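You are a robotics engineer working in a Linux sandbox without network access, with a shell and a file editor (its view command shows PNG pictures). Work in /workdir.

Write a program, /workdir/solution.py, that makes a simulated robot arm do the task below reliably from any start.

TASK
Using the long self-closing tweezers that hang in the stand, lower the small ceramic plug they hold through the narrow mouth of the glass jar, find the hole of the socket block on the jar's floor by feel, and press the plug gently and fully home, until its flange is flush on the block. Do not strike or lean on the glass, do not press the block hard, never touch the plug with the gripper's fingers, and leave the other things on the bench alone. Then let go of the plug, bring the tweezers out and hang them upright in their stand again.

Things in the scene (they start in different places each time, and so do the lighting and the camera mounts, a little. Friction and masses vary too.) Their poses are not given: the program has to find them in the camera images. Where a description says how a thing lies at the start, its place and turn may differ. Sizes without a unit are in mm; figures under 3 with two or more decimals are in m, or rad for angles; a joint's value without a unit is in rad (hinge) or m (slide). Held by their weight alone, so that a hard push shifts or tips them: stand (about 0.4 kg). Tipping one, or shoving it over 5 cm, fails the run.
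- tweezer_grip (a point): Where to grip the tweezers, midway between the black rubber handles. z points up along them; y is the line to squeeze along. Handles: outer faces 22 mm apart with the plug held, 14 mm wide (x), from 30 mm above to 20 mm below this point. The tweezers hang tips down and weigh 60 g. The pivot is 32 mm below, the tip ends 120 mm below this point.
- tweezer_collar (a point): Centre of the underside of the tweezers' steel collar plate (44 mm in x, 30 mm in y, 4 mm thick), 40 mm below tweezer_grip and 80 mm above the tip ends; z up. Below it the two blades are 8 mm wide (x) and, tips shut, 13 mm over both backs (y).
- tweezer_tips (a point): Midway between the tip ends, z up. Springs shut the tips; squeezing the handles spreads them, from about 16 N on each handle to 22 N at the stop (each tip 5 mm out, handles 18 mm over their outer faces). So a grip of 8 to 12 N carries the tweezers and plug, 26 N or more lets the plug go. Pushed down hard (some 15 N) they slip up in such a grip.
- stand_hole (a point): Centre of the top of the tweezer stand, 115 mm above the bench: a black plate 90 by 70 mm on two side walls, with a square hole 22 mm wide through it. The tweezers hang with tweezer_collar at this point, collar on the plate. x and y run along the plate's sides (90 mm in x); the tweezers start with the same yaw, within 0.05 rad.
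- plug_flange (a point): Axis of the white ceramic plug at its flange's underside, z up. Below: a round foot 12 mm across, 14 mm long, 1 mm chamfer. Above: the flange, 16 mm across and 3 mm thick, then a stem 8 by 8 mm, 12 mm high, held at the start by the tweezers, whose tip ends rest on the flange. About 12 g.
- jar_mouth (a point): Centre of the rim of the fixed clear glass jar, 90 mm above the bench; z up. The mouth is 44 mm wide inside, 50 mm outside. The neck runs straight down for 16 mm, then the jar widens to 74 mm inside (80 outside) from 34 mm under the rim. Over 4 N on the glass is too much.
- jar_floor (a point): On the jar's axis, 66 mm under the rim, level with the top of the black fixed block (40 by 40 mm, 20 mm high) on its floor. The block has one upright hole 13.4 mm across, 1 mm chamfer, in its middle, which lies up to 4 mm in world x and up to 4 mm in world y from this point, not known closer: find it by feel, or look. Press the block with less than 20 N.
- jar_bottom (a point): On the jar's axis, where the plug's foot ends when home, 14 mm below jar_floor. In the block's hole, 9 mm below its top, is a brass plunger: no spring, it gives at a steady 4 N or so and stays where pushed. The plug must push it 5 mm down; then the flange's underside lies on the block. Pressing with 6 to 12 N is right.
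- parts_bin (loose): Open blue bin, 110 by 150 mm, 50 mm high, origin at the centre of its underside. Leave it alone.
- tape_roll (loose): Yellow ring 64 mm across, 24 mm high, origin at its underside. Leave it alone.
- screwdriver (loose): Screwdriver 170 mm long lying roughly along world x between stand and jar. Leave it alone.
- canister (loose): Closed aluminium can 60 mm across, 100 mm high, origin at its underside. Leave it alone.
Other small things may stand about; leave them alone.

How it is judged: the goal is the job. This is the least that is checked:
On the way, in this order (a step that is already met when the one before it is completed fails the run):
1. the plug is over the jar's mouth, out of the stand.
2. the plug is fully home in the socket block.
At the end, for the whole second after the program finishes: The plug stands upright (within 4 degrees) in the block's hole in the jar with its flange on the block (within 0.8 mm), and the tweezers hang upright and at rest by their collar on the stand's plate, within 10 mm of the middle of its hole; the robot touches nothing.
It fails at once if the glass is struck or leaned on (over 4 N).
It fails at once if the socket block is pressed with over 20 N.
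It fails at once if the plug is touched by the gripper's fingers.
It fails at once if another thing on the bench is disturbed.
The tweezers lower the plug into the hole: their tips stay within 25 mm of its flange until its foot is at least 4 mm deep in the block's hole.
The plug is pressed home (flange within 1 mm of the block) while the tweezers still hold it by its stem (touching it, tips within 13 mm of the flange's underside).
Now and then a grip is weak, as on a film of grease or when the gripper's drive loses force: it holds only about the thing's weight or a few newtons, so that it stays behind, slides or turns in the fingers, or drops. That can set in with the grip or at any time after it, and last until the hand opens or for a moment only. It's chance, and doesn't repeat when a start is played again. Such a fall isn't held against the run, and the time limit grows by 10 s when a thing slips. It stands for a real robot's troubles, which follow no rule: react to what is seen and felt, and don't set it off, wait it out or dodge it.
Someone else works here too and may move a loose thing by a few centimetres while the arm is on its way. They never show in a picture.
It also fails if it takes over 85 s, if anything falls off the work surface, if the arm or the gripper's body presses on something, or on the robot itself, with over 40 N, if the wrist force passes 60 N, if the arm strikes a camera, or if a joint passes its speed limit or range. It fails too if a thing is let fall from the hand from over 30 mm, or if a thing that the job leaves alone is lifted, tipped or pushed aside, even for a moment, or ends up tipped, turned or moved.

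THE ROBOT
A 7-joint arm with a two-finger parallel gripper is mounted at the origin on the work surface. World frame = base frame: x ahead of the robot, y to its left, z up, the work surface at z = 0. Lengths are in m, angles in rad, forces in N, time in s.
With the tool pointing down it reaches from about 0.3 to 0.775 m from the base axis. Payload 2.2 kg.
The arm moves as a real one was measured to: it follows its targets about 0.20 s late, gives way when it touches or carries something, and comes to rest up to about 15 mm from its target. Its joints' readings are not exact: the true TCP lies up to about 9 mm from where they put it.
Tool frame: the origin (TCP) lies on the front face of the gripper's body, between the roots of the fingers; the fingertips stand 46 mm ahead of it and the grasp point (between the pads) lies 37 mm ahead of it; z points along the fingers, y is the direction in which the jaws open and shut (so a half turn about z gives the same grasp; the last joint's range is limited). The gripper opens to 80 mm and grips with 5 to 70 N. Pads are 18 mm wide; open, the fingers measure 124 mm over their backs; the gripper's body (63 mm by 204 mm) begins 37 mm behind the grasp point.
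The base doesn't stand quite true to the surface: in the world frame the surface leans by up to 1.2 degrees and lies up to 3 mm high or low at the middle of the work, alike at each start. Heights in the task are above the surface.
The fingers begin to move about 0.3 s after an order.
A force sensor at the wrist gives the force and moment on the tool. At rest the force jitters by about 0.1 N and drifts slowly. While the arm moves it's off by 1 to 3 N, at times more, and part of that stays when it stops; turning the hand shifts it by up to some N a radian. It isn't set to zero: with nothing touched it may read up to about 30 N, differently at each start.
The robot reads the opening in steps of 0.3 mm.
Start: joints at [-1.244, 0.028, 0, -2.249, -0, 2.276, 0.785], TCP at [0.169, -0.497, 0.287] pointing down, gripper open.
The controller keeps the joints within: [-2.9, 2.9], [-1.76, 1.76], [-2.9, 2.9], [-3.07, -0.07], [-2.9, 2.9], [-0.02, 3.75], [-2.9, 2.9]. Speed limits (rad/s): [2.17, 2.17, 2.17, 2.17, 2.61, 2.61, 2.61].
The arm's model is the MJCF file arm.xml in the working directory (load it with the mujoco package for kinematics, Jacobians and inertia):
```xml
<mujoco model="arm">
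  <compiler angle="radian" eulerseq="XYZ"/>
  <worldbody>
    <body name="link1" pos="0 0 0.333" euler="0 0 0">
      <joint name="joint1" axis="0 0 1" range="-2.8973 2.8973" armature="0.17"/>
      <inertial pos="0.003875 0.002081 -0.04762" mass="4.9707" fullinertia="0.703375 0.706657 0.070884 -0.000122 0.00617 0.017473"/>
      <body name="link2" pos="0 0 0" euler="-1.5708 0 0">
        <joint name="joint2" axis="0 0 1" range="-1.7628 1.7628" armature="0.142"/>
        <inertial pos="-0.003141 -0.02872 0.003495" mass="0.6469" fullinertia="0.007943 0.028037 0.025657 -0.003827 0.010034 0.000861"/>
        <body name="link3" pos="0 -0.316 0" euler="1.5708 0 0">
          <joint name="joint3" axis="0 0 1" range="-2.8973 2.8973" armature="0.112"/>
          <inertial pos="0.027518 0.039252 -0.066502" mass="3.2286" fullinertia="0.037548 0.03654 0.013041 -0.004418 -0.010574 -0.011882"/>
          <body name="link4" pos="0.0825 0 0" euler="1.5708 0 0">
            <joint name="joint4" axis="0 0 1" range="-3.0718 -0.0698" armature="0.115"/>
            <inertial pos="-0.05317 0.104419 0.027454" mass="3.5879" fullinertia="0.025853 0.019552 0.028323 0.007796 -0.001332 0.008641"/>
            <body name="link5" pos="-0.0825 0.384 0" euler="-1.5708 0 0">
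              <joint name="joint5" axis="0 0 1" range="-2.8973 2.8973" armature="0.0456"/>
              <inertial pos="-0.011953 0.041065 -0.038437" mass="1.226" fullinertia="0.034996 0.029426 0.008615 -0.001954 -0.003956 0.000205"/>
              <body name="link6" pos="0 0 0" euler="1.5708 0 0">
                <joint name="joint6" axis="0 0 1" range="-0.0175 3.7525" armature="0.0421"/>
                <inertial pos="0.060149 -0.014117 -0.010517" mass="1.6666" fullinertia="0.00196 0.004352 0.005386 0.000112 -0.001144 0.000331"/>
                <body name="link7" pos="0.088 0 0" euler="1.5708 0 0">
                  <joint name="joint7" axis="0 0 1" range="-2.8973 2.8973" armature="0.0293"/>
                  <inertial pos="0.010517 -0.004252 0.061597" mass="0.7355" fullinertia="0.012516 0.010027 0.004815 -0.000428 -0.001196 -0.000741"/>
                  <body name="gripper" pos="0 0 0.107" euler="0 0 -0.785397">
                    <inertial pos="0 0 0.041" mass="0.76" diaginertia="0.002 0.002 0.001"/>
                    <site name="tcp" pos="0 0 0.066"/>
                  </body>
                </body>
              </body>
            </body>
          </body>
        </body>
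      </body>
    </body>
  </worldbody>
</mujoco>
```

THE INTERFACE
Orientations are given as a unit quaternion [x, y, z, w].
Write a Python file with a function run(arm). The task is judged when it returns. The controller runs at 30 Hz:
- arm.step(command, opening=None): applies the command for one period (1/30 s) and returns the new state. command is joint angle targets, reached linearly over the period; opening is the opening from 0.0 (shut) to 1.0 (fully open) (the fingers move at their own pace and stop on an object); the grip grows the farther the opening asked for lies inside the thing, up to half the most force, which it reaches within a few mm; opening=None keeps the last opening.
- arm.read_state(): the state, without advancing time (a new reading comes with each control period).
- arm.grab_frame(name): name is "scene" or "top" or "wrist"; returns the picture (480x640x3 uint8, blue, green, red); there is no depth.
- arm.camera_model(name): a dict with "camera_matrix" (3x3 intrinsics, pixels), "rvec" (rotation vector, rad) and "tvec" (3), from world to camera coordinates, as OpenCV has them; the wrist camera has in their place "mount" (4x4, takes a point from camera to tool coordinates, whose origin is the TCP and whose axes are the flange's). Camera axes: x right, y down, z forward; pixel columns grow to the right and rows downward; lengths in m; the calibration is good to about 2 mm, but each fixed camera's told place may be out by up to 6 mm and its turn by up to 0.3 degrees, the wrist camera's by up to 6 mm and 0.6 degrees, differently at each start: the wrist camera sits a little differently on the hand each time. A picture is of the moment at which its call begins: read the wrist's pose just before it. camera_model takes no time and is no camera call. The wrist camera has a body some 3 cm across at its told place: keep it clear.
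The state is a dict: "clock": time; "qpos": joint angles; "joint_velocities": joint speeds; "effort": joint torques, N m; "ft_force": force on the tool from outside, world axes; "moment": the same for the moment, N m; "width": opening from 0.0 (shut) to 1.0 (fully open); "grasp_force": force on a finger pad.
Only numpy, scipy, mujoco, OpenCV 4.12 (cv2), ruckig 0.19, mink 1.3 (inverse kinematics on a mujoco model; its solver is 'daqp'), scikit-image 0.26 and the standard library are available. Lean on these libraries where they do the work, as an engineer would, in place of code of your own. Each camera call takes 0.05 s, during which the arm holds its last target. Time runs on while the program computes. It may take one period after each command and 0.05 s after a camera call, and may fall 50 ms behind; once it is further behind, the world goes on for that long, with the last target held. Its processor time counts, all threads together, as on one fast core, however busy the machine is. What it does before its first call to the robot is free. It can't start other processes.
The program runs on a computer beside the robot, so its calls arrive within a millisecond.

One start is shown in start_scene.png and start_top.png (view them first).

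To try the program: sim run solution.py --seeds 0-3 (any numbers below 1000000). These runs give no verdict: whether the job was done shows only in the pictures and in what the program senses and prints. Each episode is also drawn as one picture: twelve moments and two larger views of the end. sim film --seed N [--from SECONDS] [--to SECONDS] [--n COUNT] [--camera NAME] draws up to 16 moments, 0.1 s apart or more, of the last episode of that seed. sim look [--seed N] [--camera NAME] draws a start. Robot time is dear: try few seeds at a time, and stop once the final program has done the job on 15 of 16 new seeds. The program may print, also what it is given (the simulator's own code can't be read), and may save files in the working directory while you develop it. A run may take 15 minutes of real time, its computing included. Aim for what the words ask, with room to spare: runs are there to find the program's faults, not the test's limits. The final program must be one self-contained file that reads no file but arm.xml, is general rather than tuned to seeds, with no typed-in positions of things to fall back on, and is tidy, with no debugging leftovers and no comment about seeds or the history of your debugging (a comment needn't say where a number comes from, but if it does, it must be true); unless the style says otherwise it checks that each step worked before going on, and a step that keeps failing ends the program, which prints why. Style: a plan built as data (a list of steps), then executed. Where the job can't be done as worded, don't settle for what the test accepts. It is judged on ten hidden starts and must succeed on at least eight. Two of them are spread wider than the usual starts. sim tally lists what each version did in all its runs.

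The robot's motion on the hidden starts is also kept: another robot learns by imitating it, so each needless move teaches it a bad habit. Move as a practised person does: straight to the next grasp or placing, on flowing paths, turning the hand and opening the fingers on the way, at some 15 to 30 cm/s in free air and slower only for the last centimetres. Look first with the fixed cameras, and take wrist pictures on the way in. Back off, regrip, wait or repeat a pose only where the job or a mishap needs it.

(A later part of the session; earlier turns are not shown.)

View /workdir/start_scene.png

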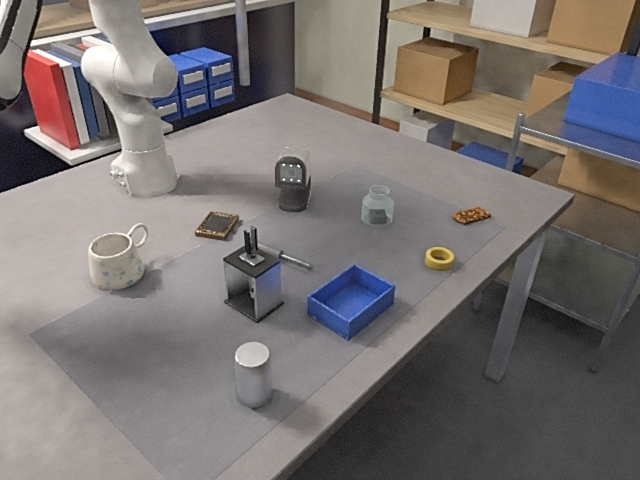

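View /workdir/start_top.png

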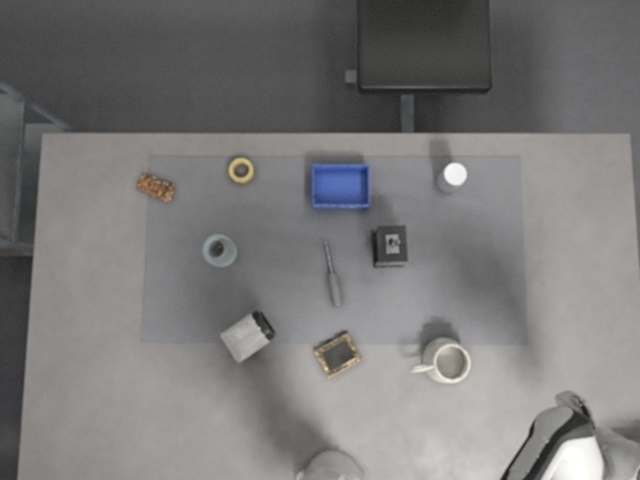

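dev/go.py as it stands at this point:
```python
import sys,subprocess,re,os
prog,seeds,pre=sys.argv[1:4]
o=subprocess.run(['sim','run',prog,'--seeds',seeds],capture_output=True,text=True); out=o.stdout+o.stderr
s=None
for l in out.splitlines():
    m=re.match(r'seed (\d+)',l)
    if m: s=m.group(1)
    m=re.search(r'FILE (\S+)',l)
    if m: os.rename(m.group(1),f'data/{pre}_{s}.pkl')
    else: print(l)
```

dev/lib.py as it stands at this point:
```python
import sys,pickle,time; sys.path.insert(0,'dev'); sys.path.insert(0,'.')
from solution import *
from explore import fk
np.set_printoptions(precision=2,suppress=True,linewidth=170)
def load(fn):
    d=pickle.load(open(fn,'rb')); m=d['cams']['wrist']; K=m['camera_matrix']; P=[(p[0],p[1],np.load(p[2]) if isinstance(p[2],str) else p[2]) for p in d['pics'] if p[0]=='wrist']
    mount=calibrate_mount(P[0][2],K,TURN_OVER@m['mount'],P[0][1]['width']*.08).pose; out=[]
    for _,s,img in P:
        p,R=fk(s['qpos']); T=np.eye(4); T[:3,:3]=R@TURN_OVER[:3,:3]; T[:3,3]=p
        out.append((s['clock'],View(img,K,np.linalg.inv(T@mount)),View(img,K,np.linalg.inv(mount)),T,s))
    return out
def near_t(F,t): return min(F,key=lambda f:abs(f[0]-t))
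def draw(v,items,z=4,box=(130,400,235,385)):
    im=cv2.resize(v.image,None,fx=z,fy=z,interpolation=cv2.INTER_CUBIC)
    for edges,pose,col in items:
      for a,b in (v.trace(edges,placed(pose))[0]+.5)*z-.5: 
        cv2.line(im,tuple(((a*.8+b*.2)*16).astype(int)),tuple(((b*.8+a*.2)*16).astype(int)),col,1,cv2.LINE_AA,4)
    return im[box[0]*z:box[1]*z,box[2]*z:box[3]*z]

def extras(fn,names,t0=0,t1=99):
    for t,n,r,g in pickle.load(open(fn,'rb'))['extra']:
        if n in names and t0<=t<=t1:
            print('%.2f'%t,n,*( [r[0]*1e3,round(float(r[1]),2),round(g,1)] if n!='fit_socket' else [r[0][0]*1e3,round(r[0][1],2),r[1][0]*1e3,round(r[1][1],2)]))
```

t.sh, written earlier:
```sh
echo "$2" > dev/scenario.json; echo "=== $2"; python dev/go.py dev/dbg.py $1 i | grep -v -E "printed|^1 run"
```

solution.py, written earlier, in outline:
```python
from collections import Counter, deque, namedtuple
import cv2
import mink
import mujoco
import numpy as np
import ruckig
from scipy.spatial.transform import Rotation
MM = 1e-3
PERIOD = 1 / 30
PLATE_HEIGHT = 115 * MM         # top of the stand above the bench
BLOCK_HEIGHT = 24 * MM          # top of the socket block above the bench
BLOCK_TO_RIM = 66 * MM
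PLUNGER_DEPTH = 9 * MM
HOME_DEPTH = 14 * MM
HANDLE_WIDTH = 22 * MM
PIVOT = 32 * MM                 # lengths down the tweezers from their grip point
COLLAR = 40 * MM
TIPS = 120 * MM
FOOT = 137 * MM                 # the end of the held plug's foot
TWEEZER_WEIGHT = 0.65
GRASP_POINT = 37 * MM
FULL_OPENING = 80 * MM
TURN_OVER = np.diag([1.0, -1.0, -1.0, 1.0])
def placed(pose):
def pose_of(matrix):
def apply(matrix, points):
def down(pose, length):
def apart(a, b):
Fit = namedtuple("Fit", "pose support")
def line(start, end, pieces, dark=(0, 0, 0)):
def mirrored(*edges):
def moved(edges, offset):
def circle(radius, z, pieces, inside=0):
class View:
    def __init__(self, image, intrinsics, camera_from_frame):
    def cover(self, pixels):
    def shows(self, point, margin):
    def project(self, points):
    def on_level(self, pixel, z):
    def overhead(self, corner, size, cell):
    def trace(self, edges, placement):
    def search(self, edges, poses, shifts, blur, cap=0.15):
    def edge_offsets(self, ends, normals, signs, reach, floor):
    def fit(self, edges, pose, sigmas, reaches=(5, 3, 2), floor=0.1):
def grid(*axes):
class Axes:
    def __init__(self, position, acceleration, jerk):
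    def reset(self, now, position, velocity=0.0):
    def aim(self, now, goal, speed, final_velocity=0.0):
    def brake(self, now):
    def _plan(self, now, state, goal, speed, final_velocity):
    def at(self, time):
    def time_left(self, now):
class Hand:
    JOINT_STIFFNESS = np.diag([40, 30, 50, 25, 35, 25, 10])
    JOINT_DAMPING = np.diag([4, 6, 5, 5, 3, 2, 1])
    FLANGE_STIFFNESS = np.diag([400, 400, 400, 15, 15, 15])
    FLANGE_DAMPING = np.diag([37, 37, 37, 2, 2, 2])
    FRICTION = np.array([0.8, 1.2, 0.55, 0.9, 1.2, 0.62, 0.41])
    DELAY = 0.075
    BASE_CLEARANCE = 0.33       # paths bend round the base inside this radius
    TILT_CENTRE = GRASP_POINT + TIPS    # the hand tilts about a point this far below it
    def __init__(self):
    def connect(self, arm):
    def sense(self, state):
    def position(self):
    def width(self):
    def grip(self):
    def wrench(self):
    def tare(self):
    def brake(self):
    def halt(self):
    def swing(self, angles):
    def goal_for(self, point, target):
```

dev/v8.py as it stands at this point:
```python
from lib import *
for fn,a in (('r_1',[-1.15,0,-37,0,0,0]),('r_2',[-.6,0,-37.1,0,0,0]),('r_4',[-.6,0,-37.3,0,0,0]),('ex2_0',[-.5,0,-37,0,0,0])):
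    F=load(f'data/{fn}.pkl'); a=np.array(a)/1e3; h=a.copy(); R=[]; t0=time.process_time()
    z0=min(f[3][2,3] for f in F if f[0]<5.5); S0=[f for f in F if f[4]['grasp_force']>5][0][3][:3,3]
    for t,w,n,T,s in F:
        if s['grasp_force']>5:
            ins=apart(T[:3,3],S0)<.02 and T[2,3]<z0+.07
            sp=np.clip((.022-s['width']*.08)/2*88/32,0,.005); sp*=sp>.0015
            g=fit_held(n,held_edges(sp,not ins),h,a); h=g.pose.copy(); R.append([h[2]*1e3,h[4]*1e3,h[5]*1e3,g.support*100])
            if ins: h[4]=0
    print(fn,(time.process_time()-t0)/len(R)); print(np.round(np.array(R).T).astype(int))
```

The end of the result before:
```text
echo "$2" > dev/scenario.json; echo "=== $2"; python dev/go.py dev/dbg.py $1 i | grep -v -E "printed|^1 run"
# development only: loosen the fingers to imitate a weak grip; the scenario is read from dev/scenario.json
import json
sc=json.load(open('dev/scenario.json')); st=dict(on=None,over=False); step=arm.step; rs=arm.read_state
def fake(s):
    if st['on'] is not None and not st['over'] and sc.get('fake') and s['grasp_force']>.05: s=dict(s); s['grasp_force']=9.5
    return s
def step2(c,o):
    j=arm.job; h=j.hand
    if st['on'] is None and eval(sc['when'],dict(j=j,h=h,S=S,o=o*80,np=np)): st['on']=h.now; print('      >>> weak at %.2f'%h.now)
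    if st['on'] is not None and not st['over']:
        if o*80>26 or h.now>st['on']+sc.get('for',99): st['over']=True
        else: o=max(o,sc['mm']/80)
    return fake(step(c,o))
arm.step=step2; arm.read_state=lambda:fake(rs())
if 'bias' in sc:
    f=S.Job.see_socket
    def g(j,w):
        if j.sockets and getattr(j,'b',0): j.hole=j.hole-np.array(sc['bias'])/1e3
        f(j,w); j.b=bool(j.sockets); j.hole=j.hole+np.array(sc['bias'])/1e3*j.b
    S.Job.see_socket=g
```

```bash
cd /workdir && mv dev/inject_off.py dev/inject.py; sh dev/t.sh 8 '{"when":"False","mm":0,"bias":[0,4.5,0]}'; mv dev/inject.py dev/inject_off.py
```

```text
=== {"when":"False","mm":0,"bias":[0,4.5,0]}
seed 8: ran (30.87 s, 0.13 s of it while the program computed)
  peaks (forces smoothed over 0.04 s; joint_speed as a share of its limit): {'wrist_N': 9.53, 'joint_speed': 0.35}
      0.0 s  survey
      0.3 s  reach
      2.9 s  grip
          held [ -1.1   0.  -37.2   0.    8.6  -9.8] off [ -0.7  -0.2  39.9 -12.3] stand [ 634.7 -272.9  110.2  120.5]
      3.5 s  lift_out
          held [ -1.4   0.3 -36.5  -0.9   8.6  -9.8] 9.2
      4.7 s  lower_into_jar
          held [ -1.3   0.2 -36.5  -0.1  -2.6  -7.6] hole [590.4 274.   27.4] 7 [-0.2  2.1 27.4]
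      8.2 s  press
          foot-hole (hand) [0.9 0.1 1.1] touch -1.3 side [-0.2  0.3]
      failed: the plug stopped -1.1 mm deep
      9.4 s  feel_beside
     10.1 s  press
          foot-hole (hand) [ 1.7 -1.   1.2] touch -1.3 side [-0.5  0. ]
      failed: the plug stopped -1.2 mm deep
     12.1 s  feel_beside
     12.7 s  press
          foot-hole (hand) [-3.7 -0.8  0.9] touch -1.3 side [-0.3 -0. ]
      failed: the plug stopped -0.9 mm deep
     14.3 s  feel_beside
     15.9 s  press
          foot-hole (hand) [-0.2 -0.8  0.2] touch -1.3 side [-0.6  0. ]
      failed: the plug stopped -0.2 mm deep
     17.9 s  feel_beside
     18.7 s  press
          foot-hole (hand) [0.2 2.  0.3] touch -1.3 side [-0.6 -0.3]
      failed: the plug stopped -0.3 mm deep
     20.6 s  feel_beside
     21.2 s  press
      home: 13.9 mm deep, 15.1 mm after first touch, 9.7 N
          foot-hole (hand) [ -3.6  -4.9 -13.9] touch -1.3 side [-1.  -0.4]
     23.4 s  release_plug
     23.7 s  withdraw
     24.3 s  check_plug
     24.4 s  hang
          collar-stand [ 0.4 -0.3  0.8] [ -1.1   0.4 -36.3   2.4 -17.5  -4.9]
     28.4 s  let_go
     28.8 s  clear_off
      hanging 2.2 mm from the middle, leaning 0.1 degrees
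    Done: the plug is home and the tweezers hang in their stand.
          held support min/median 0.65 0.93
seed 8 drawn, picture: /workdir/pics/film_58_8.png
```

```bash
cd /workdir && sim run solution.py --seeds 3000-3007 2>&1 | grep -v -E "^ +[0-9.]+ s  (survey|grip|lift_out|lower_into_jar|release_plug|withdraw|check_plug|hang|let_go|clear_off)$|printed"
```

```text
seed 3000: ran (17.46 s, 0.07 s of it while the program computed)
  peaks (forces smoothed over 0.04 s; joint_speed as a share of its limit): {'wrist_N': 8.64, 'joint_speed': 0.37}
      0.3 s  reach
      8.6 s  press
      home: 12.5 mm deep, 5.3 mm after first touch, 8.8 N
      hanging 0.3 mm from the middle, leaning 0.3 degrees
    Done: the plug is home and the tweezers hang in their stand.
seed 3001: ran (16.08 s, 0.08 s of it while the program computed)
  peaks (forces smoothed over 0.04 s; joint_speed as a share of its limit): {'wrist_N': 9.03, 'joint_speed': 0.31}
      0.3 s  reach
      8.1 s  press
      home: 12.6 mm deep, 5.7 mm after first touch, 10.0 N
      hanging 1.6 mm from the middle, leaning 0.7 degrees
    Done: the plug is home and the tweezers hang in their stand.
seed 3002: ran (18.04 s, 0.07 s of it while the program computed)
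  peaks (forces smoothed over 0.04 s; joint_speed as a share of its limit): {'wrist_N': 8.16, 'joint_speed': 0.33}
      0.3 s  reach
      9.1 s  press
      home: 13.8 mm deep, 5.5 mm after first touch, 8.6 N
      hanging 1.0 mm from the middle, leaning 0.3 degrees
    Done: the plug is home and the tweezers hang in their stand.
seed 3003: ran (16.45 s, 0.08 s of it while the program computed)
  peaks (forces smoothed over 0.04 s; joint_speed as a share of its limit): {'wrist_N': 9.13, 'joint_speed': 0.29}
      0.3 s  reach
      7.5 s  press
      home: 14.2 mm deep, 5.2 mm after first touch, 9.3 N
      hanging 3.0 mm from the middle, leaning 0.6 degrees
    Done: the plug is home and the tweezers hang in their stand.
seed 3004: ran (15.97 s, 0.09 s of it while the program computed)
  peaks (forces smoothed over 0.04 s; joint_speed as a share of its limit): {'wrist_N': 8.77, 'joint_speed': 0.26}
      0.3 s  reach
      7.7 s  press
      home: 12.0 mm deep, 5.3 mm after first touch, 9.4 N
      hanging 0.8 mm from the middle, leaning 0.3 degrees
    Done: the plug is home and the tweezers hang in their stand.
seed 3005: ran (16.82 s, 0.08 s of it while the program computed)
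  peaks (forces smoothed over 0.04 s; joint_speed as a share of its limit): {'wrist_N': 9.3, 'joint_speed': 0.37}
      0.3 s  reach
      8.6 s  press
      home: 11.7 mm deep, 4.8 mm after first touch, 9.5 N
      hanging 1.3 mm from the middle, leaning 0.7 degrees
    Done: the plug is home and the tweezers hang in their stand.
seed 3006: ran (18.67 s, 0.07 s of it while the program computed)
  peaks (forces smoothed over 0.04 s; joint_speed as a share of its limit): {'wrist_N': 8.17, 'joint_speed': 0.34}
      0.3 s  reach
      9.6 s  press
      home: 11.6 mm deep, 5.3 mm after first touch, 9.4 N
      hanging 1.7 mm from the middle, leaning 1.2 degrees
    Done: the plug is home and the tweezers hang in their stand.
seed 3007: ran (18.72 s, 0.07 s of it while the program computed)
  peaks (forces smoothed over 0.04 s; joint_speed as a share of its limit): {'wrist_N': 9.5, 'joint_speed': 0.37}
      0.3 s  reach
      9.4 s  press
      home: 12.9 mm deep, 14.8 mm after first touch, 9.8 N
      hanging 1.4 mm from the middle, leaning 0.9 degrees
    Done: the plug is home and the tweezers hang in their stand.
seed 3000 drawn, picture: /workdir/pics/film_66_3000.png
seed 3001 drawn, picture: /workdir/pics/film_66_3001.png
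seed 3002 drawn, picture: /workdir/pics/film_66_3002.png
seed 3003 drawn, picture: /workdir/pics/film_66_3003.png
seed 3004 drawn, picture: /workdir/pics/film_66_3004.png
seed 3005 drawn, picture: /workdir/pics/film_66_3005.png
seed 3006 drawn, picture: /workdir/pics/film_66_3006.png
seed 3007 drawn, picture: /workdir/pics/film_66_3007.png
8 run
```

```bash
cd /workdir && sim run solution.py --seeds 3008-3015 2>&1 | grep -v -E "^ +[0-9.]+ s  (survey|grip|lift_out|lower_into_jar|release_plug|withdraw|check_plug|hang|let_go|clear_off)$|printed"; sim tally | tail -3
```

View /workdir/pics/film_66_3005.png

```text
seed 3008: ran (15.61 s, 0.07 s of it while the program computed)
  peaks (forces smoothed over 0.04 s; joint_speed as a share of its limit): {'wrist_N': 9.46, 'joint_speed': 0.3}
      0.3 s  reach
      7.2 s  press
      home: 12.9 mm deep, 5.2 mm after first touch, 10.2 N
      hanging 2.4 mm from the middle, leaning 0.5 degrees
    Done: the plug is home and the tweezers hang in their stand.
seed 3009: ran (17.93 s, 0.08 s of it while the program computed)
  peaks (forces smoothed over 0.04 s; joint_speed as a share of its limit): {'wrist_N': 9.08, 'joint_speed': 0.28}
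      0.3 s  reach
      8.0 s  press
      home: 16.1 mm deep, 14.2 mm after first touch, 9.9 N
      hanging 1.8 mm from the middle, leaning 0.4 degrees
    Done: the plug is home and the tweezers hang in their stand.
seed 3010: ran (17.34 s, 0.09 s of it while the program computed)
  peaks (forces smoothed over 0.04 s; joint_speed as a share of its limit): {'wrist_N': 9.19, 'joint_speed': 0.31}
      0.3 s  reach
      8.3 s  press
      home: 15.4 mm deep, 13.6 mm after first touch, 9.4 N
      hanging 2.3 mm from the middle, leaning 0.2 degrees
    Done: the plug is home and the tweezers hang in their stand.
seed 3011: ran (12.02 s, 0.08 s of it while the program computed)
  peaks (forces smoothed over 0.04 s; joint_speed as a share of its limit): {'wrist_N': 14.36, 'joint_speed': 0.41}
      0.3 s  reach
      failed: the grip is only 1.0 N
      5.3 s  reach
      failed: the grip is only 0.0 N
      7.2 s  reach
      failed: the grip is only 4.2 N
      9.1 s  reach
      failed: the grip is only 5.7 N
    Stopped: grip keeps failing: the grip is only 5.7 N.
seed 3012: ran (17.17 s, 0.06 s of it while the program computed)
  peaks (forces smoothed over 0.04 s; joint_speed as a share of its limit): {'wrist_N': 8.7, 'joint_speed': 0.35}
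      0.2 s  reach
      8.5 s  press
      home: 13.1 mm deep, 6.2 mm after first touch, 9.3 N
      hanging 0.6 mm from the middle, leaning 0.3 degrees
    Done: the plug is home and the tweezers hang in their stand.
seed 3013: ran (16.51 s, 0.07 s of it while the program computed)
  peaks (forces smoothed over 0.04 s; joint_speed as a share of its limit): {'wrist_N': 8.46, 'joint_speed': 0.3}
      0.3 s  reach
      8.0 s  press
      home: 12.9 mm deep, 5.4 mm after first touch, 9.3 N
      hanging 0.9 mm from the middle, leaning 0.7 degrees
    Done: the plug is home and the tweezers hang in their stand.
seed 3014: ran (18.63 s, 0.07 s of it while the program computed)
  peaks (forces smoothed over 0.04 s; joint_speed as a share of its limit): {'wrist_N': 8.69, 'joint_speed': 0.35}
      0.2 s  reach
      9.3 s  press
      home: 13.0 mm deep, 5.3 mm after first touch, 9.3 N
      hanging 2.3 mm from the middle, leaning 0.5 degrees
    Done: the plug is home and the tweezers hang in their stand.
seed 3015: ran (19.96 s, 0.07 s of it while the program computed)
  peaks (forces smoothed over 0.04 s; joint_speed as a share of its limit): {'wrist_N': 8.3, 'joint_speed': 0.4}
      0.3 s  reach
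     10.2 s  press
      home: 12.8 mm deep, 4.8 mm after first touch, 8.6 N
      hanging 1.4 mm from the middle, leaning 0.2 degrees
    Done: the plug is home and the tweezers hang in their stand.
seed 3008 drawn, picture: /workdir/pics/film_74_3008.png
seed 3009 drawn, picture: /workdir/pics/film_74_3009.png
seed 3010 drawn, picture: /workdir/pics/film_74_3010.png
seed 3011 drawn, picture: /workdir/pics/film_74_3011.png
seed 3012 drawn, picture: /workdir/pics/film_74_3012.png
seed 3013 drawn, picture: /workdir/pics/film_74_3013.png
seed 3014 drawn, picture: /workdir/pics/film_74_3014.png
seed 3015 drawn, picture: /workdir/pics/film_74_3015.png
8 run
version 10, solution.py: 8 runs, on seeds 2000-2007; peak wrist force 10 N, highest fall 5 mm, largest shift of a thing to be left alone 0 mm
version 11, dev/dbg.py: 3 runs, on seeds 8,2001,2007; peak wrist force 11 N, highest fall 1 mm, largest shift of a thing to be left alone 0 mm
version 12, solution.py as it stands: 16 runs, on seeds 3000-3015; peak wrist force 14 N, highest fall 2 mm, largest shift of a thing to be left alone 0 mm
```

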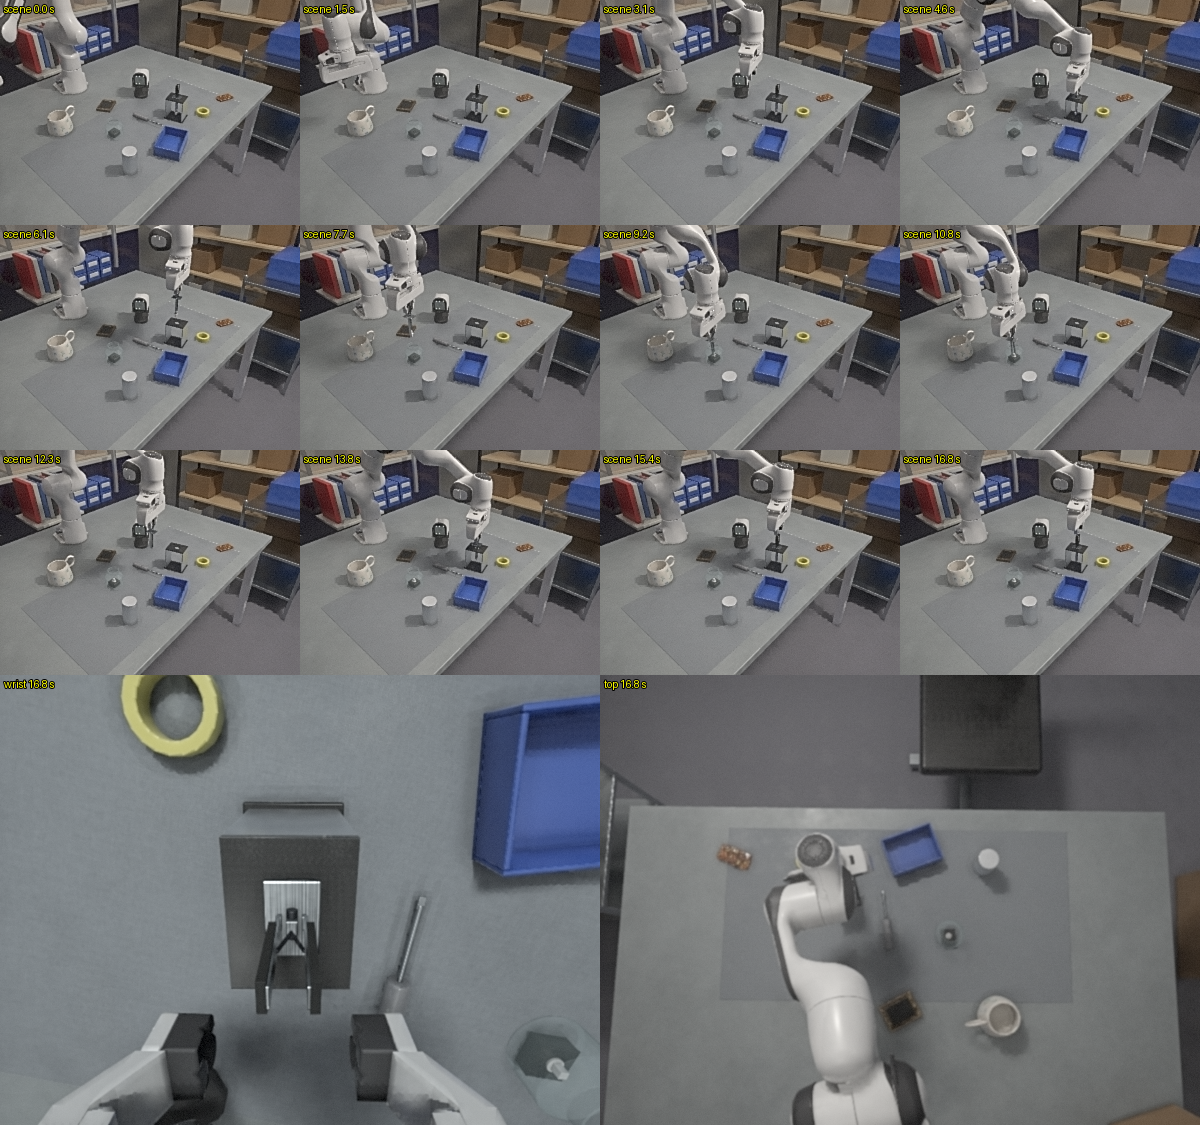

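View /workdir/pics/film_74_3011.png

```bash
cd /workdir && sim film --seed 3011 --from 2.2 --to 7 --n 16 --camera wrist
```

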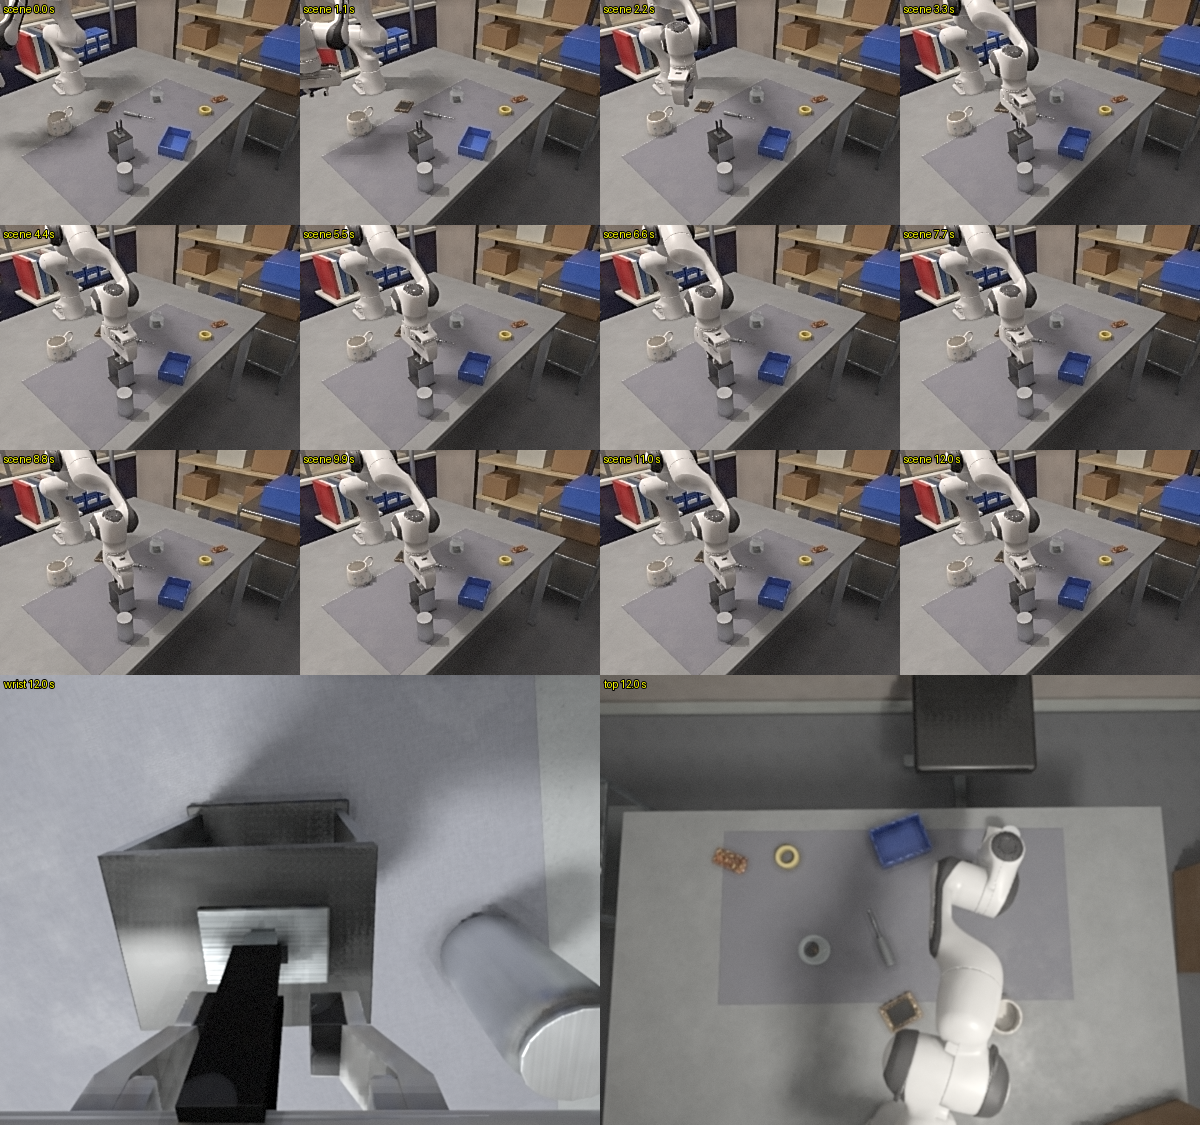

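```text
picture: /workdir/pics/part_3_3011.png
```

```bash
cd /workdir && python dev/go.py dev/dbg.py 3011 q | head -12; cat > dev/h3.py <<'E'
from lib import *
fn='data/q_3011.pkl'
extras(fn,['spot_stand','fit_stand','fit_hanging','spot_plunger'],0,6)
d=pickle.load(open(fn,'rb')); g=lambda p: np.load(p[2]) if isinstance(p[2],str) else p[2]
top=[g(p) for p in d['pics'] if p[0]=='top'][0]; sc=[g(p) for p in d['pics'] if p[0]=='scene'][0]
F=load(fn)
cv2.imwrite('m.png',np.vstack([np.hstack([top,sc]),np.hstack([F[1][1].image,F[3][1].image])])); print([round(f[0],2) for f in F])
E
python dev/h3.py; cat dev/rec.py | head -40; python -c "
import pickle; d=pickle.load(open('data/start_3.pkl','rb')); print(d.keys())"
```

View /workdir/m.png

```text
seed 3011: ran (12.47 s, 0.07 s of it while the program computed)
  peaks (forces smoothed over 0.04 s; joint_speed as a share of its limit): {'wrist_N': 4.61, 'joint_speed': 0.41}
  printed:
      0.0 s  survey
      0.3 s  reach
      3.4 s  grip
      failed: the grip is only 0.7 N
      4.7 s  let_go
      5.1 s  reach
      5.4 s  grip
      failed: the grip is only 0.0 N
      6.7 s  let_go
0.00 spot_stand [ 635. -205.  115. 1309.] 0.13 0.0
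0.00 spot_plunger [476.  224.   19.5] 0.14 0.0
2.27 fit_stand [ 643.23 -226.3   112.78 1366.94] 0.42 0.0
2.45 fit_stand [ 664.74 -234.81  102.92 1366.13] 0.59 0.0
2.45 fit_hanging [ 661.8  -231.52  142.87 1377.03    6.22    4.76] 0.53 0.0
2.60 fit_stand [ 664.22 -235.25  104.06 1359.95] 0.62 0.0
2.60 fit_hanging [ 656.88 -230.93  144.09 1364.96    1.58   -4.7 ] 0.48 0.0
2.78 fit_stand [ 664.08 -235.85  103.31 1359.44] 0.51 0.0
2.78 fit_hanging [ 664.79 -232.96  143.27 1393.53    3.89   -4.84] 0.53 0.0
2.97 fit_stand [ 663.62 -234.74  104.23 1354.72] 0.65 0.0
2.97 fit_hanging [ 665.05 -232.08  144.15 1414.77    8.67   -5.23] 0.38 0.0
2.97 fit_stand [ 663.63 -234.76  103.64 1368.81] 0.66 0.0
2.97 fit_hanging [ 664.72 -232.35  143.57 1386.84    5.02   -2.79] 0.38 0.0
3.15 fit_stand [ 662.83 -233.78  105.5  1359.88] 0.77 0.0
3.15 fit_hanging [ 664.19 -231.5   145.38 1386.71    9.21    1.05] 0.52 0.0
5.07 fit_stand [ 640.95 -271.22   96.63 1347.58] 0.45 0.0
5.07 fit_hanging [ 648.48 -266.35  136.54 1407.8     1.92   -0.34] 0.59 0.0
[0.0, 2.16, 2.34, 2.52, 2.67, 2.86, 3.04, 3.23, 5.14, 7.12, 9.18, 9.32]
import pickle,os,numpy as np,time
class Rec:
    def __init__(s,arm): s.a=arm; s.log=[]; s.pics=[]; s.extra=[]; s.hand=None
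    def step(s,c,o=None):
        st=s.a.step(c,o); h=s.hand
        s.log.append((np.array(c),o,st,None if h is None else (h.past[-1][1],h.push,h.zero.copy(),h.bias.copy()))); return st
    def read_state(s): return s.a.read_state()
    def camera_model(s,n): return s.a.camera_model(n)
    def grab_frame(s,n):
        st=s.a.read_state(); i=s.a.grab_frame(n); s.pics.append((n,st,i)); return i
    def save(s):
        f='data/tmp_%d.pkl'%os.getpid()
        os.makedirs('data/p',exist_ok=True); tag='%d_%d'%(os.getpid(),time.time()); P=[]
        for k,(n,st,i) in enumerate(s.pics): g='data/p/%s_%d.npy'%(tag,k); np.save(g,i); P.append((n,st,g))
        pickle.dump(dict(log=s.log,pics=P,extra=s.extra,cams={n:s.a.camera_model(n) for n in('top','scene','wrist')}),open(f,'wb')); print('FILE',f)
dict_keys(['state', 'top', 'top_m', 'scene', 'scene_m', 'wrist', 'wrist_m'])
```

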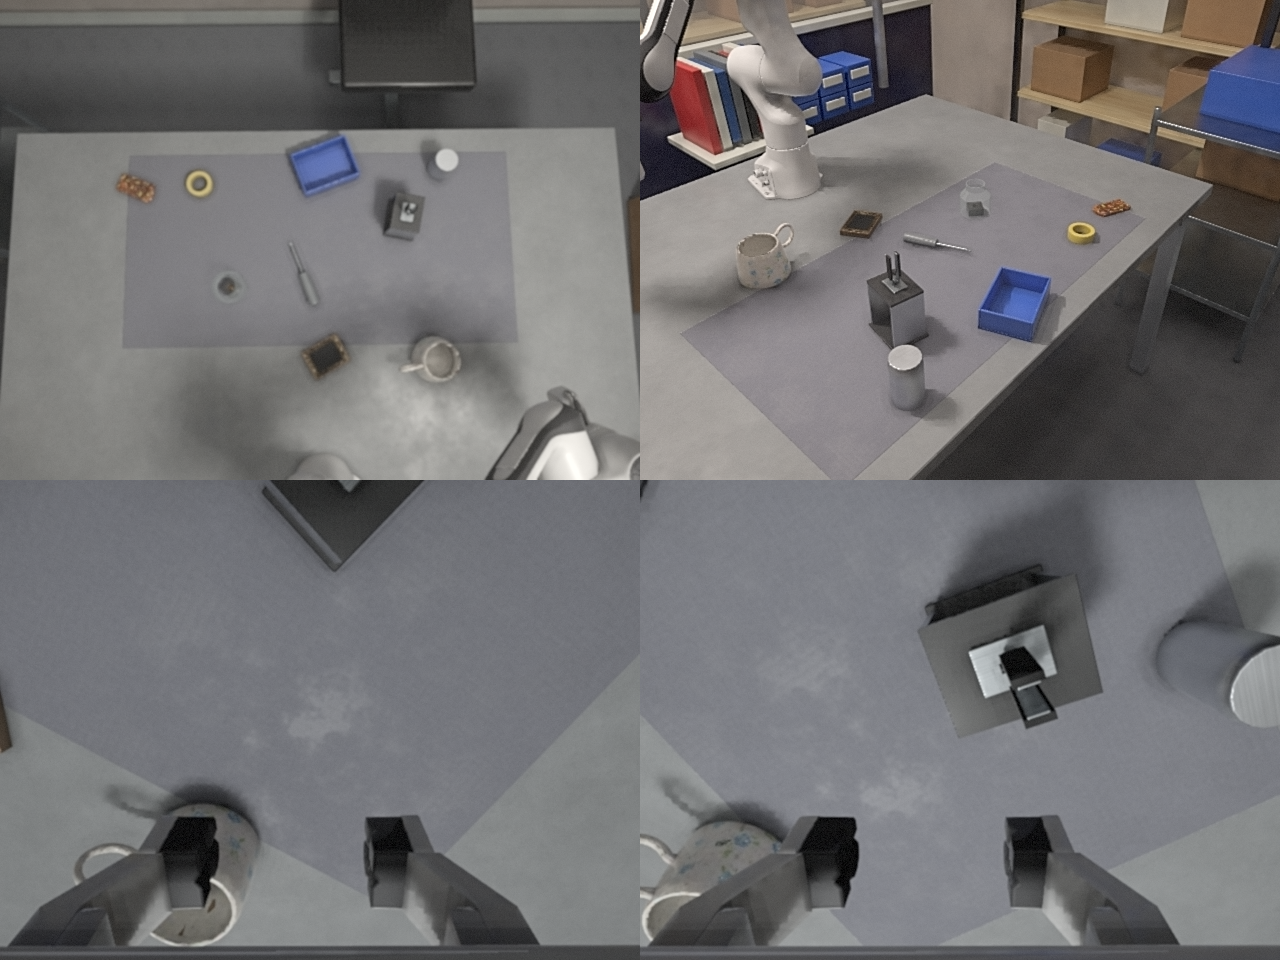

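```bash
cd /workdir && cat dev/probe.py; cat dev/go.py >/dev/null; ls data/start_* | wc -l
```

```text
import pickle, os
def run(arm):
    d={'state':arm.read_state()}
    for n in ('top','scene','wrist'):
        d[n]=arm.grab_frame(n); d[n+'_m']=arm.camera_model(n)
    pickle.dump(d,open('data/tmp_%d.pkl'%os.getpid(),'wb'))
    print('FILE data/tmp_%d.pkl'%os.getpid())
16
```

```bash
cd /workdir && python dev/go.py dev/probe.py 16-47 start | tail -1; cat > dev/s1.py <<'E'
from lib import *
import glob
class A:
    def __init__(s,d): s.d=d
    def camera_model(s,n): return s.d[n+'_m']
    def grab_frame(s,n): return s.d[n]
def starts():
    out=[]
    for k in range(48): out.append((k,pickle.load(open(f'data/start_{k}.pkl','rb'))))
    for fn in ['q_3011','q_2001','q_2007','r_2003']:
        d=pickle.load(open(f'data/{fn}.pkl','rb')); e={}
        for n in('top','scene','wrist'):
            p=[p for p in d['pics'] if p[0]==n][0]; e[n]=np.load(p[2]); e[n+'_m']=d['cams'][n]; e['state']=p[1]
        out.append((fn,e))
    return [(k,fixed_view(A(d),'top'),fixed_view(A(d),'scene'),d) for k,d in out]
def tile(v,pose,edges,label,h=40,z=2):
    u,w=v.project(pose[:3]).astype(int); im=cv2.copyMakeBorder(v.image,h,h,h,h,cv2.BORDER_REPLICATE)
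    im=cv2.resize(im[w:w+2*h,u:u+2*h],None,fx=z,fy=z,interpolation=cv2.INTER_CUBIC)
    for a,b in (v.trace(edges,placed(pose))[0]-(u-h,w-h)+.5)*z-.5: cv2.line(im,tuple((a*16).astype(int)),tuple((b*16).astype(int)),(0,255,0),1,cv2.LINE_AA,4)
    cv2.putText(im,label,(2,12),0,.45,(0,255,255)); return im
if __name__=='__main__':
    T=[]
    for k,top,scene,d in starts():
        t=time.process_time(); f=spot_stand(top,scene); t=time.process_time()-t
        p,sc=spot_plunger(top,(*BENCH_CORNER,19.5e-3),BENCH_SIZE,3e-3)
        print(k,f.pose*1e3,'%.2f'%f.support,'%.0f ms'%(t*1e3),p*1e3,'%.3f'%sc)
        T.append(tile(top,f.pose,PLATE_EDGES,f'{k} {f.support:.2f}'))
    while len(T)%9: T.append(T[0]*0)
    cv2.imwrite('m.png',np.vstack([np.hstack(T[i:i+9]) for i in range(0,len(T),9)]))
E
python dev/s1.py
```

View /workdir/m.png

```text
32 run
0 [ 524.  -241.   115.  -654.5] 0.25 96 ms [608.  245.   19.5] 0.148
1 [593.  248.  115.  261.8] 0.26 93 ms [ 611.  -166.    19.5] 0.122
2 [ 599. -268.  115.    0.] 0.31 90 ms [590.  341.   19.5] 0.163
3 [416.  293.  115.  392.7] 0.25 94 ms [ 527.  -190.    19.5] 0.154
4 [ 521.  -184.   115.  -130.9] 0.29 92 ms [473.  203.   19.5] 0.148
5 [395. 260. 115.   0.] 0.29 94 ms [ 644.  -256.    19.5] 0.103
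6 [ 494.  -163.   115.  -392.7] 0.28 92 ms [488.  176.   19.5] 0.065
7 [425. 215. 115.   0.] 0.30 91 ms [557.  -97.   19.5] 0.139
8 [ 632.  -268.   115.   130.9] 0.29 91 ms [584.  272.   19.5] 0.142
9 [506.  251.  115.  392.7] 0.37 90 ms [ 653.  -298.    19.5] 0.081
10 [ 632. -187.  115.    0.] 0.25 90 ms [497.   95.   19.5] 0.145
11 [ 368.  -307.   115.  -785.4] 0.37 91 ms [476.  383.   19.5] 0.114
12 [ 542.   173.   115.  -523.6] 0.37 92 ms [ 425.  -103.    19.5] 0.161
13 [ 524.   275.   115.  -130.9] 0.32 92 ms [ 581.  -277.    19.5] 0.110
14 [608. 161. 115.   0.] 0.27 93 ms [ 494.  -169.    19.5] 0.139
15 [ 554.  -211.   115.  -130.9] 0.16 92 ms [443.  212.   19.5] 0.097
16 [ 662.   185.   115.  -261.8] 0.30 93 ms [ 437.  -199.    19.5] 0.157
17 [ 569. -229.  115.    0.] 0.25 93 ms [401.  320.   19.5] 0.135
18 [ 518.   290.   115.  -523.6] 0.30 91 ms [ 407.  -274.    19.5] 0.132
19 [ 599.   242.   115.  -785.4] 0.29 92 ms [ 608.  -175.    19.5] 0.149
20 [ 461.   173.   115.  -130.9] 0.29 91 ms [ 584.  -340.    19.5] 0.110
21 [ 611.  -268.   115.  -785.4] 0.35 92 ms [485.  401.   19.5] 0.059
22 [569.  173.  115.  261.8] 0.27 90 ms [ 572.  -220.    19.5] 0.171
23 [ 548.  -175.   115.  -654.5] 0.33 93 ms [674.  263.   19.5] 0.127
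24 [455. 320. 115.   0.] 0.28 90 ms [ 449.  -304.    19.5] 0.096
25 [ 386.  -187.   115.  -392.7] 0.28 89 ms [497.  248.   19.5] 0.092
26 [ 554.  -268.   115.   130.9] 0.21 89 ms [476.  131.   19.5] 0.127
27 [611. 137. 115.   0.] 0.33 91 ms [ 542.  -223.    19.5] 0.132
28 [ 686.  -139.   115.  -654.5] 0.28 89 ms [584.  245.   19.5] 0.117
29 [ 515.  -292.   115.   130.9] 0.35 92 ms [578.  173.   19.5] 0.143
30 [ 419.  -163.   115.   523.6] 0.35 90 ms [602.  314.   19.5] 0.106
31 [ 593.   101.   115.  -261.8] 0.27 92 ms [ 575.  -397.    19.5] 0.084
32 [ 596.   359.   115.  1439.9] 0.18 88 ms [ 578.  -307.    19.5] 0.116
33 [551. 254. 115.   0.] 0.27 88 ms [ 455.  -109.    19.5] 0.138
34 [ 578.  -307.   115.   130.9] 0.20 90 ms [644.  233.   19.5] 0.076
35 [569.   89.  115.  392.7] 0.22 92 ms [ 527.  -331.    19.5] 0.081
36 [ 470.  -319.   115.  -523.6] 0.29 92 ms [494.  242.   19.5] 0.124
37 [527.  101.  115.  261.8] 0.29 92 ms [ 545.  -148.    19.5] 0.137
38 [ 650.  -250.   115.   130.9] 0.19 89 ms [599.  263.   19.5] 0.122
39 [482.  359.  115.  130.9] 0.27 89 ms [ 551.  -325.    19.5] 0.149
40 [467. 299. 115.   0.] 0.16 90 ms [ 482.  -250.    19.5] 0.131
41 [ 548.  -253.   115.   523.6] 0.24 88 ms [644.  299.   19.5] 0.122
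42 [ 614.  -259.   115.   523.6] 0.20 89 ms [536.  239.   19.5] 0.114
43 [ 533. -304.  115.    0.] 0.34 89 ms [566.   92.   19.5] 0.139
44 [ 497.  -352.   115.   654.5] 0.39 89 ms [455.  347.   19.5] 0.152
45 [ 551. -304.  115.    0.] 0.17 91 ms [662.  227.   19.5] 0.164
46 [ 602.  -295.   115.  -130.9] 0.25 86 ms [584.   77.   19.5] 0.125
47 [ 608.  -106.   115.   130.9] 0.34 89 ms [716.   95.   19.5] 0.160
q_3011 [ 635. -205.  115. 1309.] 0.13 89 ms [476.  224.   19.5] 0.141
q_2001 [524.  200.  115.  392.7] 0.29 88 ms [ 557.  -208.    19.5] 0.155
q_2007 [443.  332.  115.  392.7] 0.26 92 ms [ 521.  -343.    19.5] 0.157
r_2003 [548.  158.  115.  261.8] 0.26 90 ms [ 392.  -202.    19.5] 0.157
```

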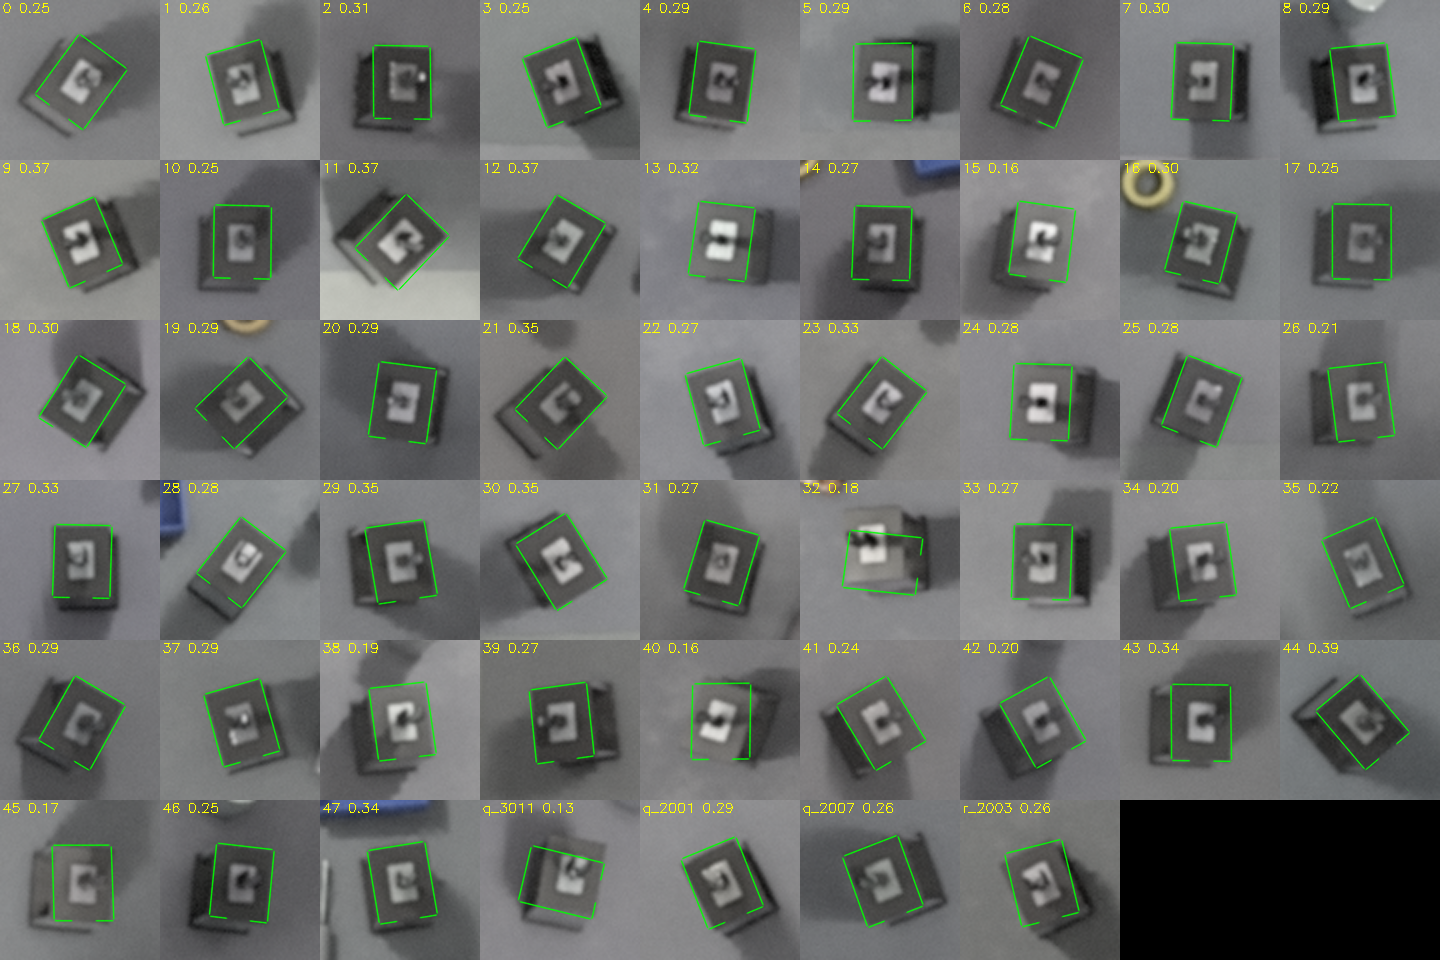

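```bash
cd /workdir && cat > dev/s2.py <<'E'
from s1 import *
import solution as S
SEEN=np.concatenate([PLATE_EDGES, mirrored(line((22,0,4),(22,14,4),3,(1,0,0)),line((-22,0,4),(-22,14,4),3,(-1,0,0)),line((-21,15,4),(21,15,4),8,(0,1,0)))])
for k,top,scene,d in starts():
    f=spot_stand(top,scene); o=[]
    t=time.process_time()
    for q in (0,np.pi/2):
        p=top.search(SEEN,[f.pose+(0,0,0,q+a) for a in (-.13,0,.13)],grid((36,2),(36,2),(0,1)),1.0,0.3)
        a=top.fit(SEEN,p,[3*MM,3*MM,.1*MM,.1],(2,2),0.3)
        p2=scene.search(OCCUPIED_STAND_EDGES,[a.pose],grid((18,2),(18,2),(0,1)),.8,.3)
        b=scene.fit(OCCUPIED_STAND_EDGES,p2,[5*MM]*3+[.1],(2,2),.3)
        o.append((a.support,b.support,(a.pose-f.pose)*1e3))
    print(k,'%.2f %.2f | %.2f %.2f  ratio %.2f'%(*o[0][:2],*o[1][:2],o[0][0]*o[0][1]/o[1][0]/o[1][1]),o[0][2],'%.0f'%((time.process_time()-t)*1e3))
E
python dev/s2.py
```

```text
0 0.63 0.88 | 0.38 0.55  ratio 2.68 [-0.4   0.83  0.   14.16] 19
1 0.72 0.86 | 0.40 0.79  ratio 1.97 [ -1.18  -3.32   0.   -19.59] 19
2 0.78 0.89 | 0.44 0.60  ratio 2.66 [ -1.08   0.32   0.   -40.47] 19
3 0.85 0.74 | 0.47 0.82  ratio 1.63 [-0.61 -3.45  0.   -9.82] 18
4 0.82 0.78 | 0.33 0.59  ratio 3.28 [ -0.67   2.08  -0.   -47.47] 20
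5 0.80 0.94 | 0.40 0.73  ratio 2.63 [ -0.72  -3.37   0.   -96.73] 19
6 0.76 0.82 | 0.28 0.63  ratio 3.48 [-0.26  1.67  0.   61.49] 19
7 0.85 0.93 | 0.50 0.69  ratio 2.30 [-0.23 -2.24  0.   -1.25] 19
8 0.84 0.79 | 0.41 0.39  ratio 4.13 [ -2.05   2.25  -0.   -17.94] 19
9 0.76 0.88 | 0.39 0.79  ratio 2.19 [ -0.04  -1.36   0.   -11.65] 20
10 0.68 0.84 | 0.34 0.51  ratio 3.27 [-1.99  2.5   0.   -7.32] 19
11 0.85 0.90 | 0.52 0.55  ratio 2.65 [  2.28   3.93   0.   -40.38] 17
12 0.68 0.93 | 0.43 0.58  ratio 2.54 [-0.6  -1.98  0.   18.  ] 18
13 0.66 0.93 | 0.16 0.65  ratio 5.75 [ 1.39 -1.51  0.   15.02] 19
14 0.73 0.85 | 0.35 0.54  ratio 3.34 [ -1.15  -1.06   0.   -27.45] 19
15 0.70 0.75 | 0.29 0.29  ratio 6.23 [ -0.6    1.62   0.   -30.77] 19
16 0.80 0.82 | 0.49 0.66  ratio 2.04 [-2.69 -1.85  0.   -1.14] 20
17 0.74 0.91 | 0.41 0.46  ratio 3.55 [ -0.69   1.27   0.   -56.19] 19
18 0.73 0.88 | 0.35 0.62  ratio 2.97 [  0.93  -1.79   0.   -39.12] 19
19 0.71 0.83 | 0.42 0.45  ratio 3.11 [ -0.17  -1.53   0.   -35.84] 19
20 0.66 0.76 | 0.39 0.62  ratio 2.05 [ -0.74  -2.28   0.   -30.96] 19
21 0.76 0.95 | 0.34 0.62  ratio 3.42 [ -0.06   2.57   0.   -71.61] 19
22 0.70 0.95 | 0.35 0.78  ratio 2.43 [-1.99 -2.49  0.   31.93] 19
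23 0.74 0.96 | 0.34 0.52  ratio 3.95 [-0.42  0.76  0.   18.06] 19
24 0.73 0.82 | 0.40 0.72  ratio 2.07 [ -0.42  -2.88   0.   -35.65] 19
25 0.78 0.93 | 0.32 0.51  ratio 4.45 [ -0.5   -0.5   -0.   -28.87] 19
26 0.68 0.87 | 0.39 0.50  ratio 3.05 [  0.35   1.43   0.   -76.33] 19
27 0.82 0.93 | 0.36 0.61  ratio 3.45 [-0.13  0.53  0.   46.25] 19
28 0.62 0.82 | 0.30 0.44  ratio 3.94 [-0.84 -0.08  0.   13.86] 18
29 0.84 0.88 | 0.40 0.51  ratio 3.59 [ -0.25   1.38   0.   -74.01] 19
30 0.77 0.91 | 0.34 0.71  ratio 2.87 [  0.68   0.79   0.   -21.88] 18
31 0.85 0.74 | 0.32 0.61  ratio 3.23 [-1.23 -1.18  0.   41.21] 18
32 0.26 0.67 | 0.69 0.91  ratio 0.28 [  7.22   1.97   0.   -22.8 ] 18
33 0.79 0.90 | 0.45 0.73  ratio 2.16 [ 0.48 -2.52  0.   37.8 ] 17
34 0.75 0.76 | 0.30 0.60  ratio 3.16 [-1.87  2.28  0.   -0.39] 19
35 0.68 0.89 | 0.38 0.68  ratio 2.32 [ -1.83  -0.85  -0.   -24.71] 18
36 0.71 0.98 | 0.34 0.51  ratio 4.00 [-1.53  1.36  0.   34.25] 18
37 0.72 0.93 | 0.30 0.66  ratio 3.32 [-0.53 -1.2  -0.    6.93] 18
38 0.79 0.77 | 0.33 0.38  ratio 4.83 [ -2.08   1.72   0.   -33.24] 17
39 0.72 0.75 | 0.45 0.77  ratio 1.56 [ 0.19 -2.64  0.   -9.6 ] 18
40 0.66 0.78 | 0.34 0.46  ratio 3.28 [  -0.09    1.75    0.   -284.19] 19
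41 0.75 0.93 | 0.32 0.69  ratio 3.22 [ -0.07   0.75   0.   -32.14] 18
42 0.74 0.90 | 0.33 0.61  ratio 3.28 [ -0.67   3.66   0.   -56.34] 18
43 0.71 0.89 | 0.29 0.52  ratio 4.16 [  0.83   0.49   0.   -34.88] 17
44 0.83 0.92 | 0.38 0.60  ratio 3.34 [-1.72  2.11  0.   35.15] 17
45 0.64 0.95 | 0.34 0.64  ratio 2.82 [ -1.86   0.58  -0.   -87.04] 18
46 0.79 0.72 | 0.43 0.35  ratio 3.79 [-1.62  1.31  0.   -0.19] 20
47 0.71 0.94 | 0.32 0.47  ratio 4.47 [ -0.43   0.32   0.   -28.3 ] 16
q_3011 0.46 0.56 | 0.77 0.73  ratio 0.45 [ 0.47 -2.8   0.   82.47] 19
q_2001 0.69 0.70 | 0.31 0.86  ratio 1.80 [-1.93 -3.07 -0.   99.65] 20
q_2007 0.70 0.77 | 0.39 0.78  ratio 1.76 [ 1.81 -2.34  0.   11.07] 18
r_2003 0.77 0.95 | 0.33 0.86  ratio 2.58 [ -2.06  -0.66   0.   204.29] 20
```

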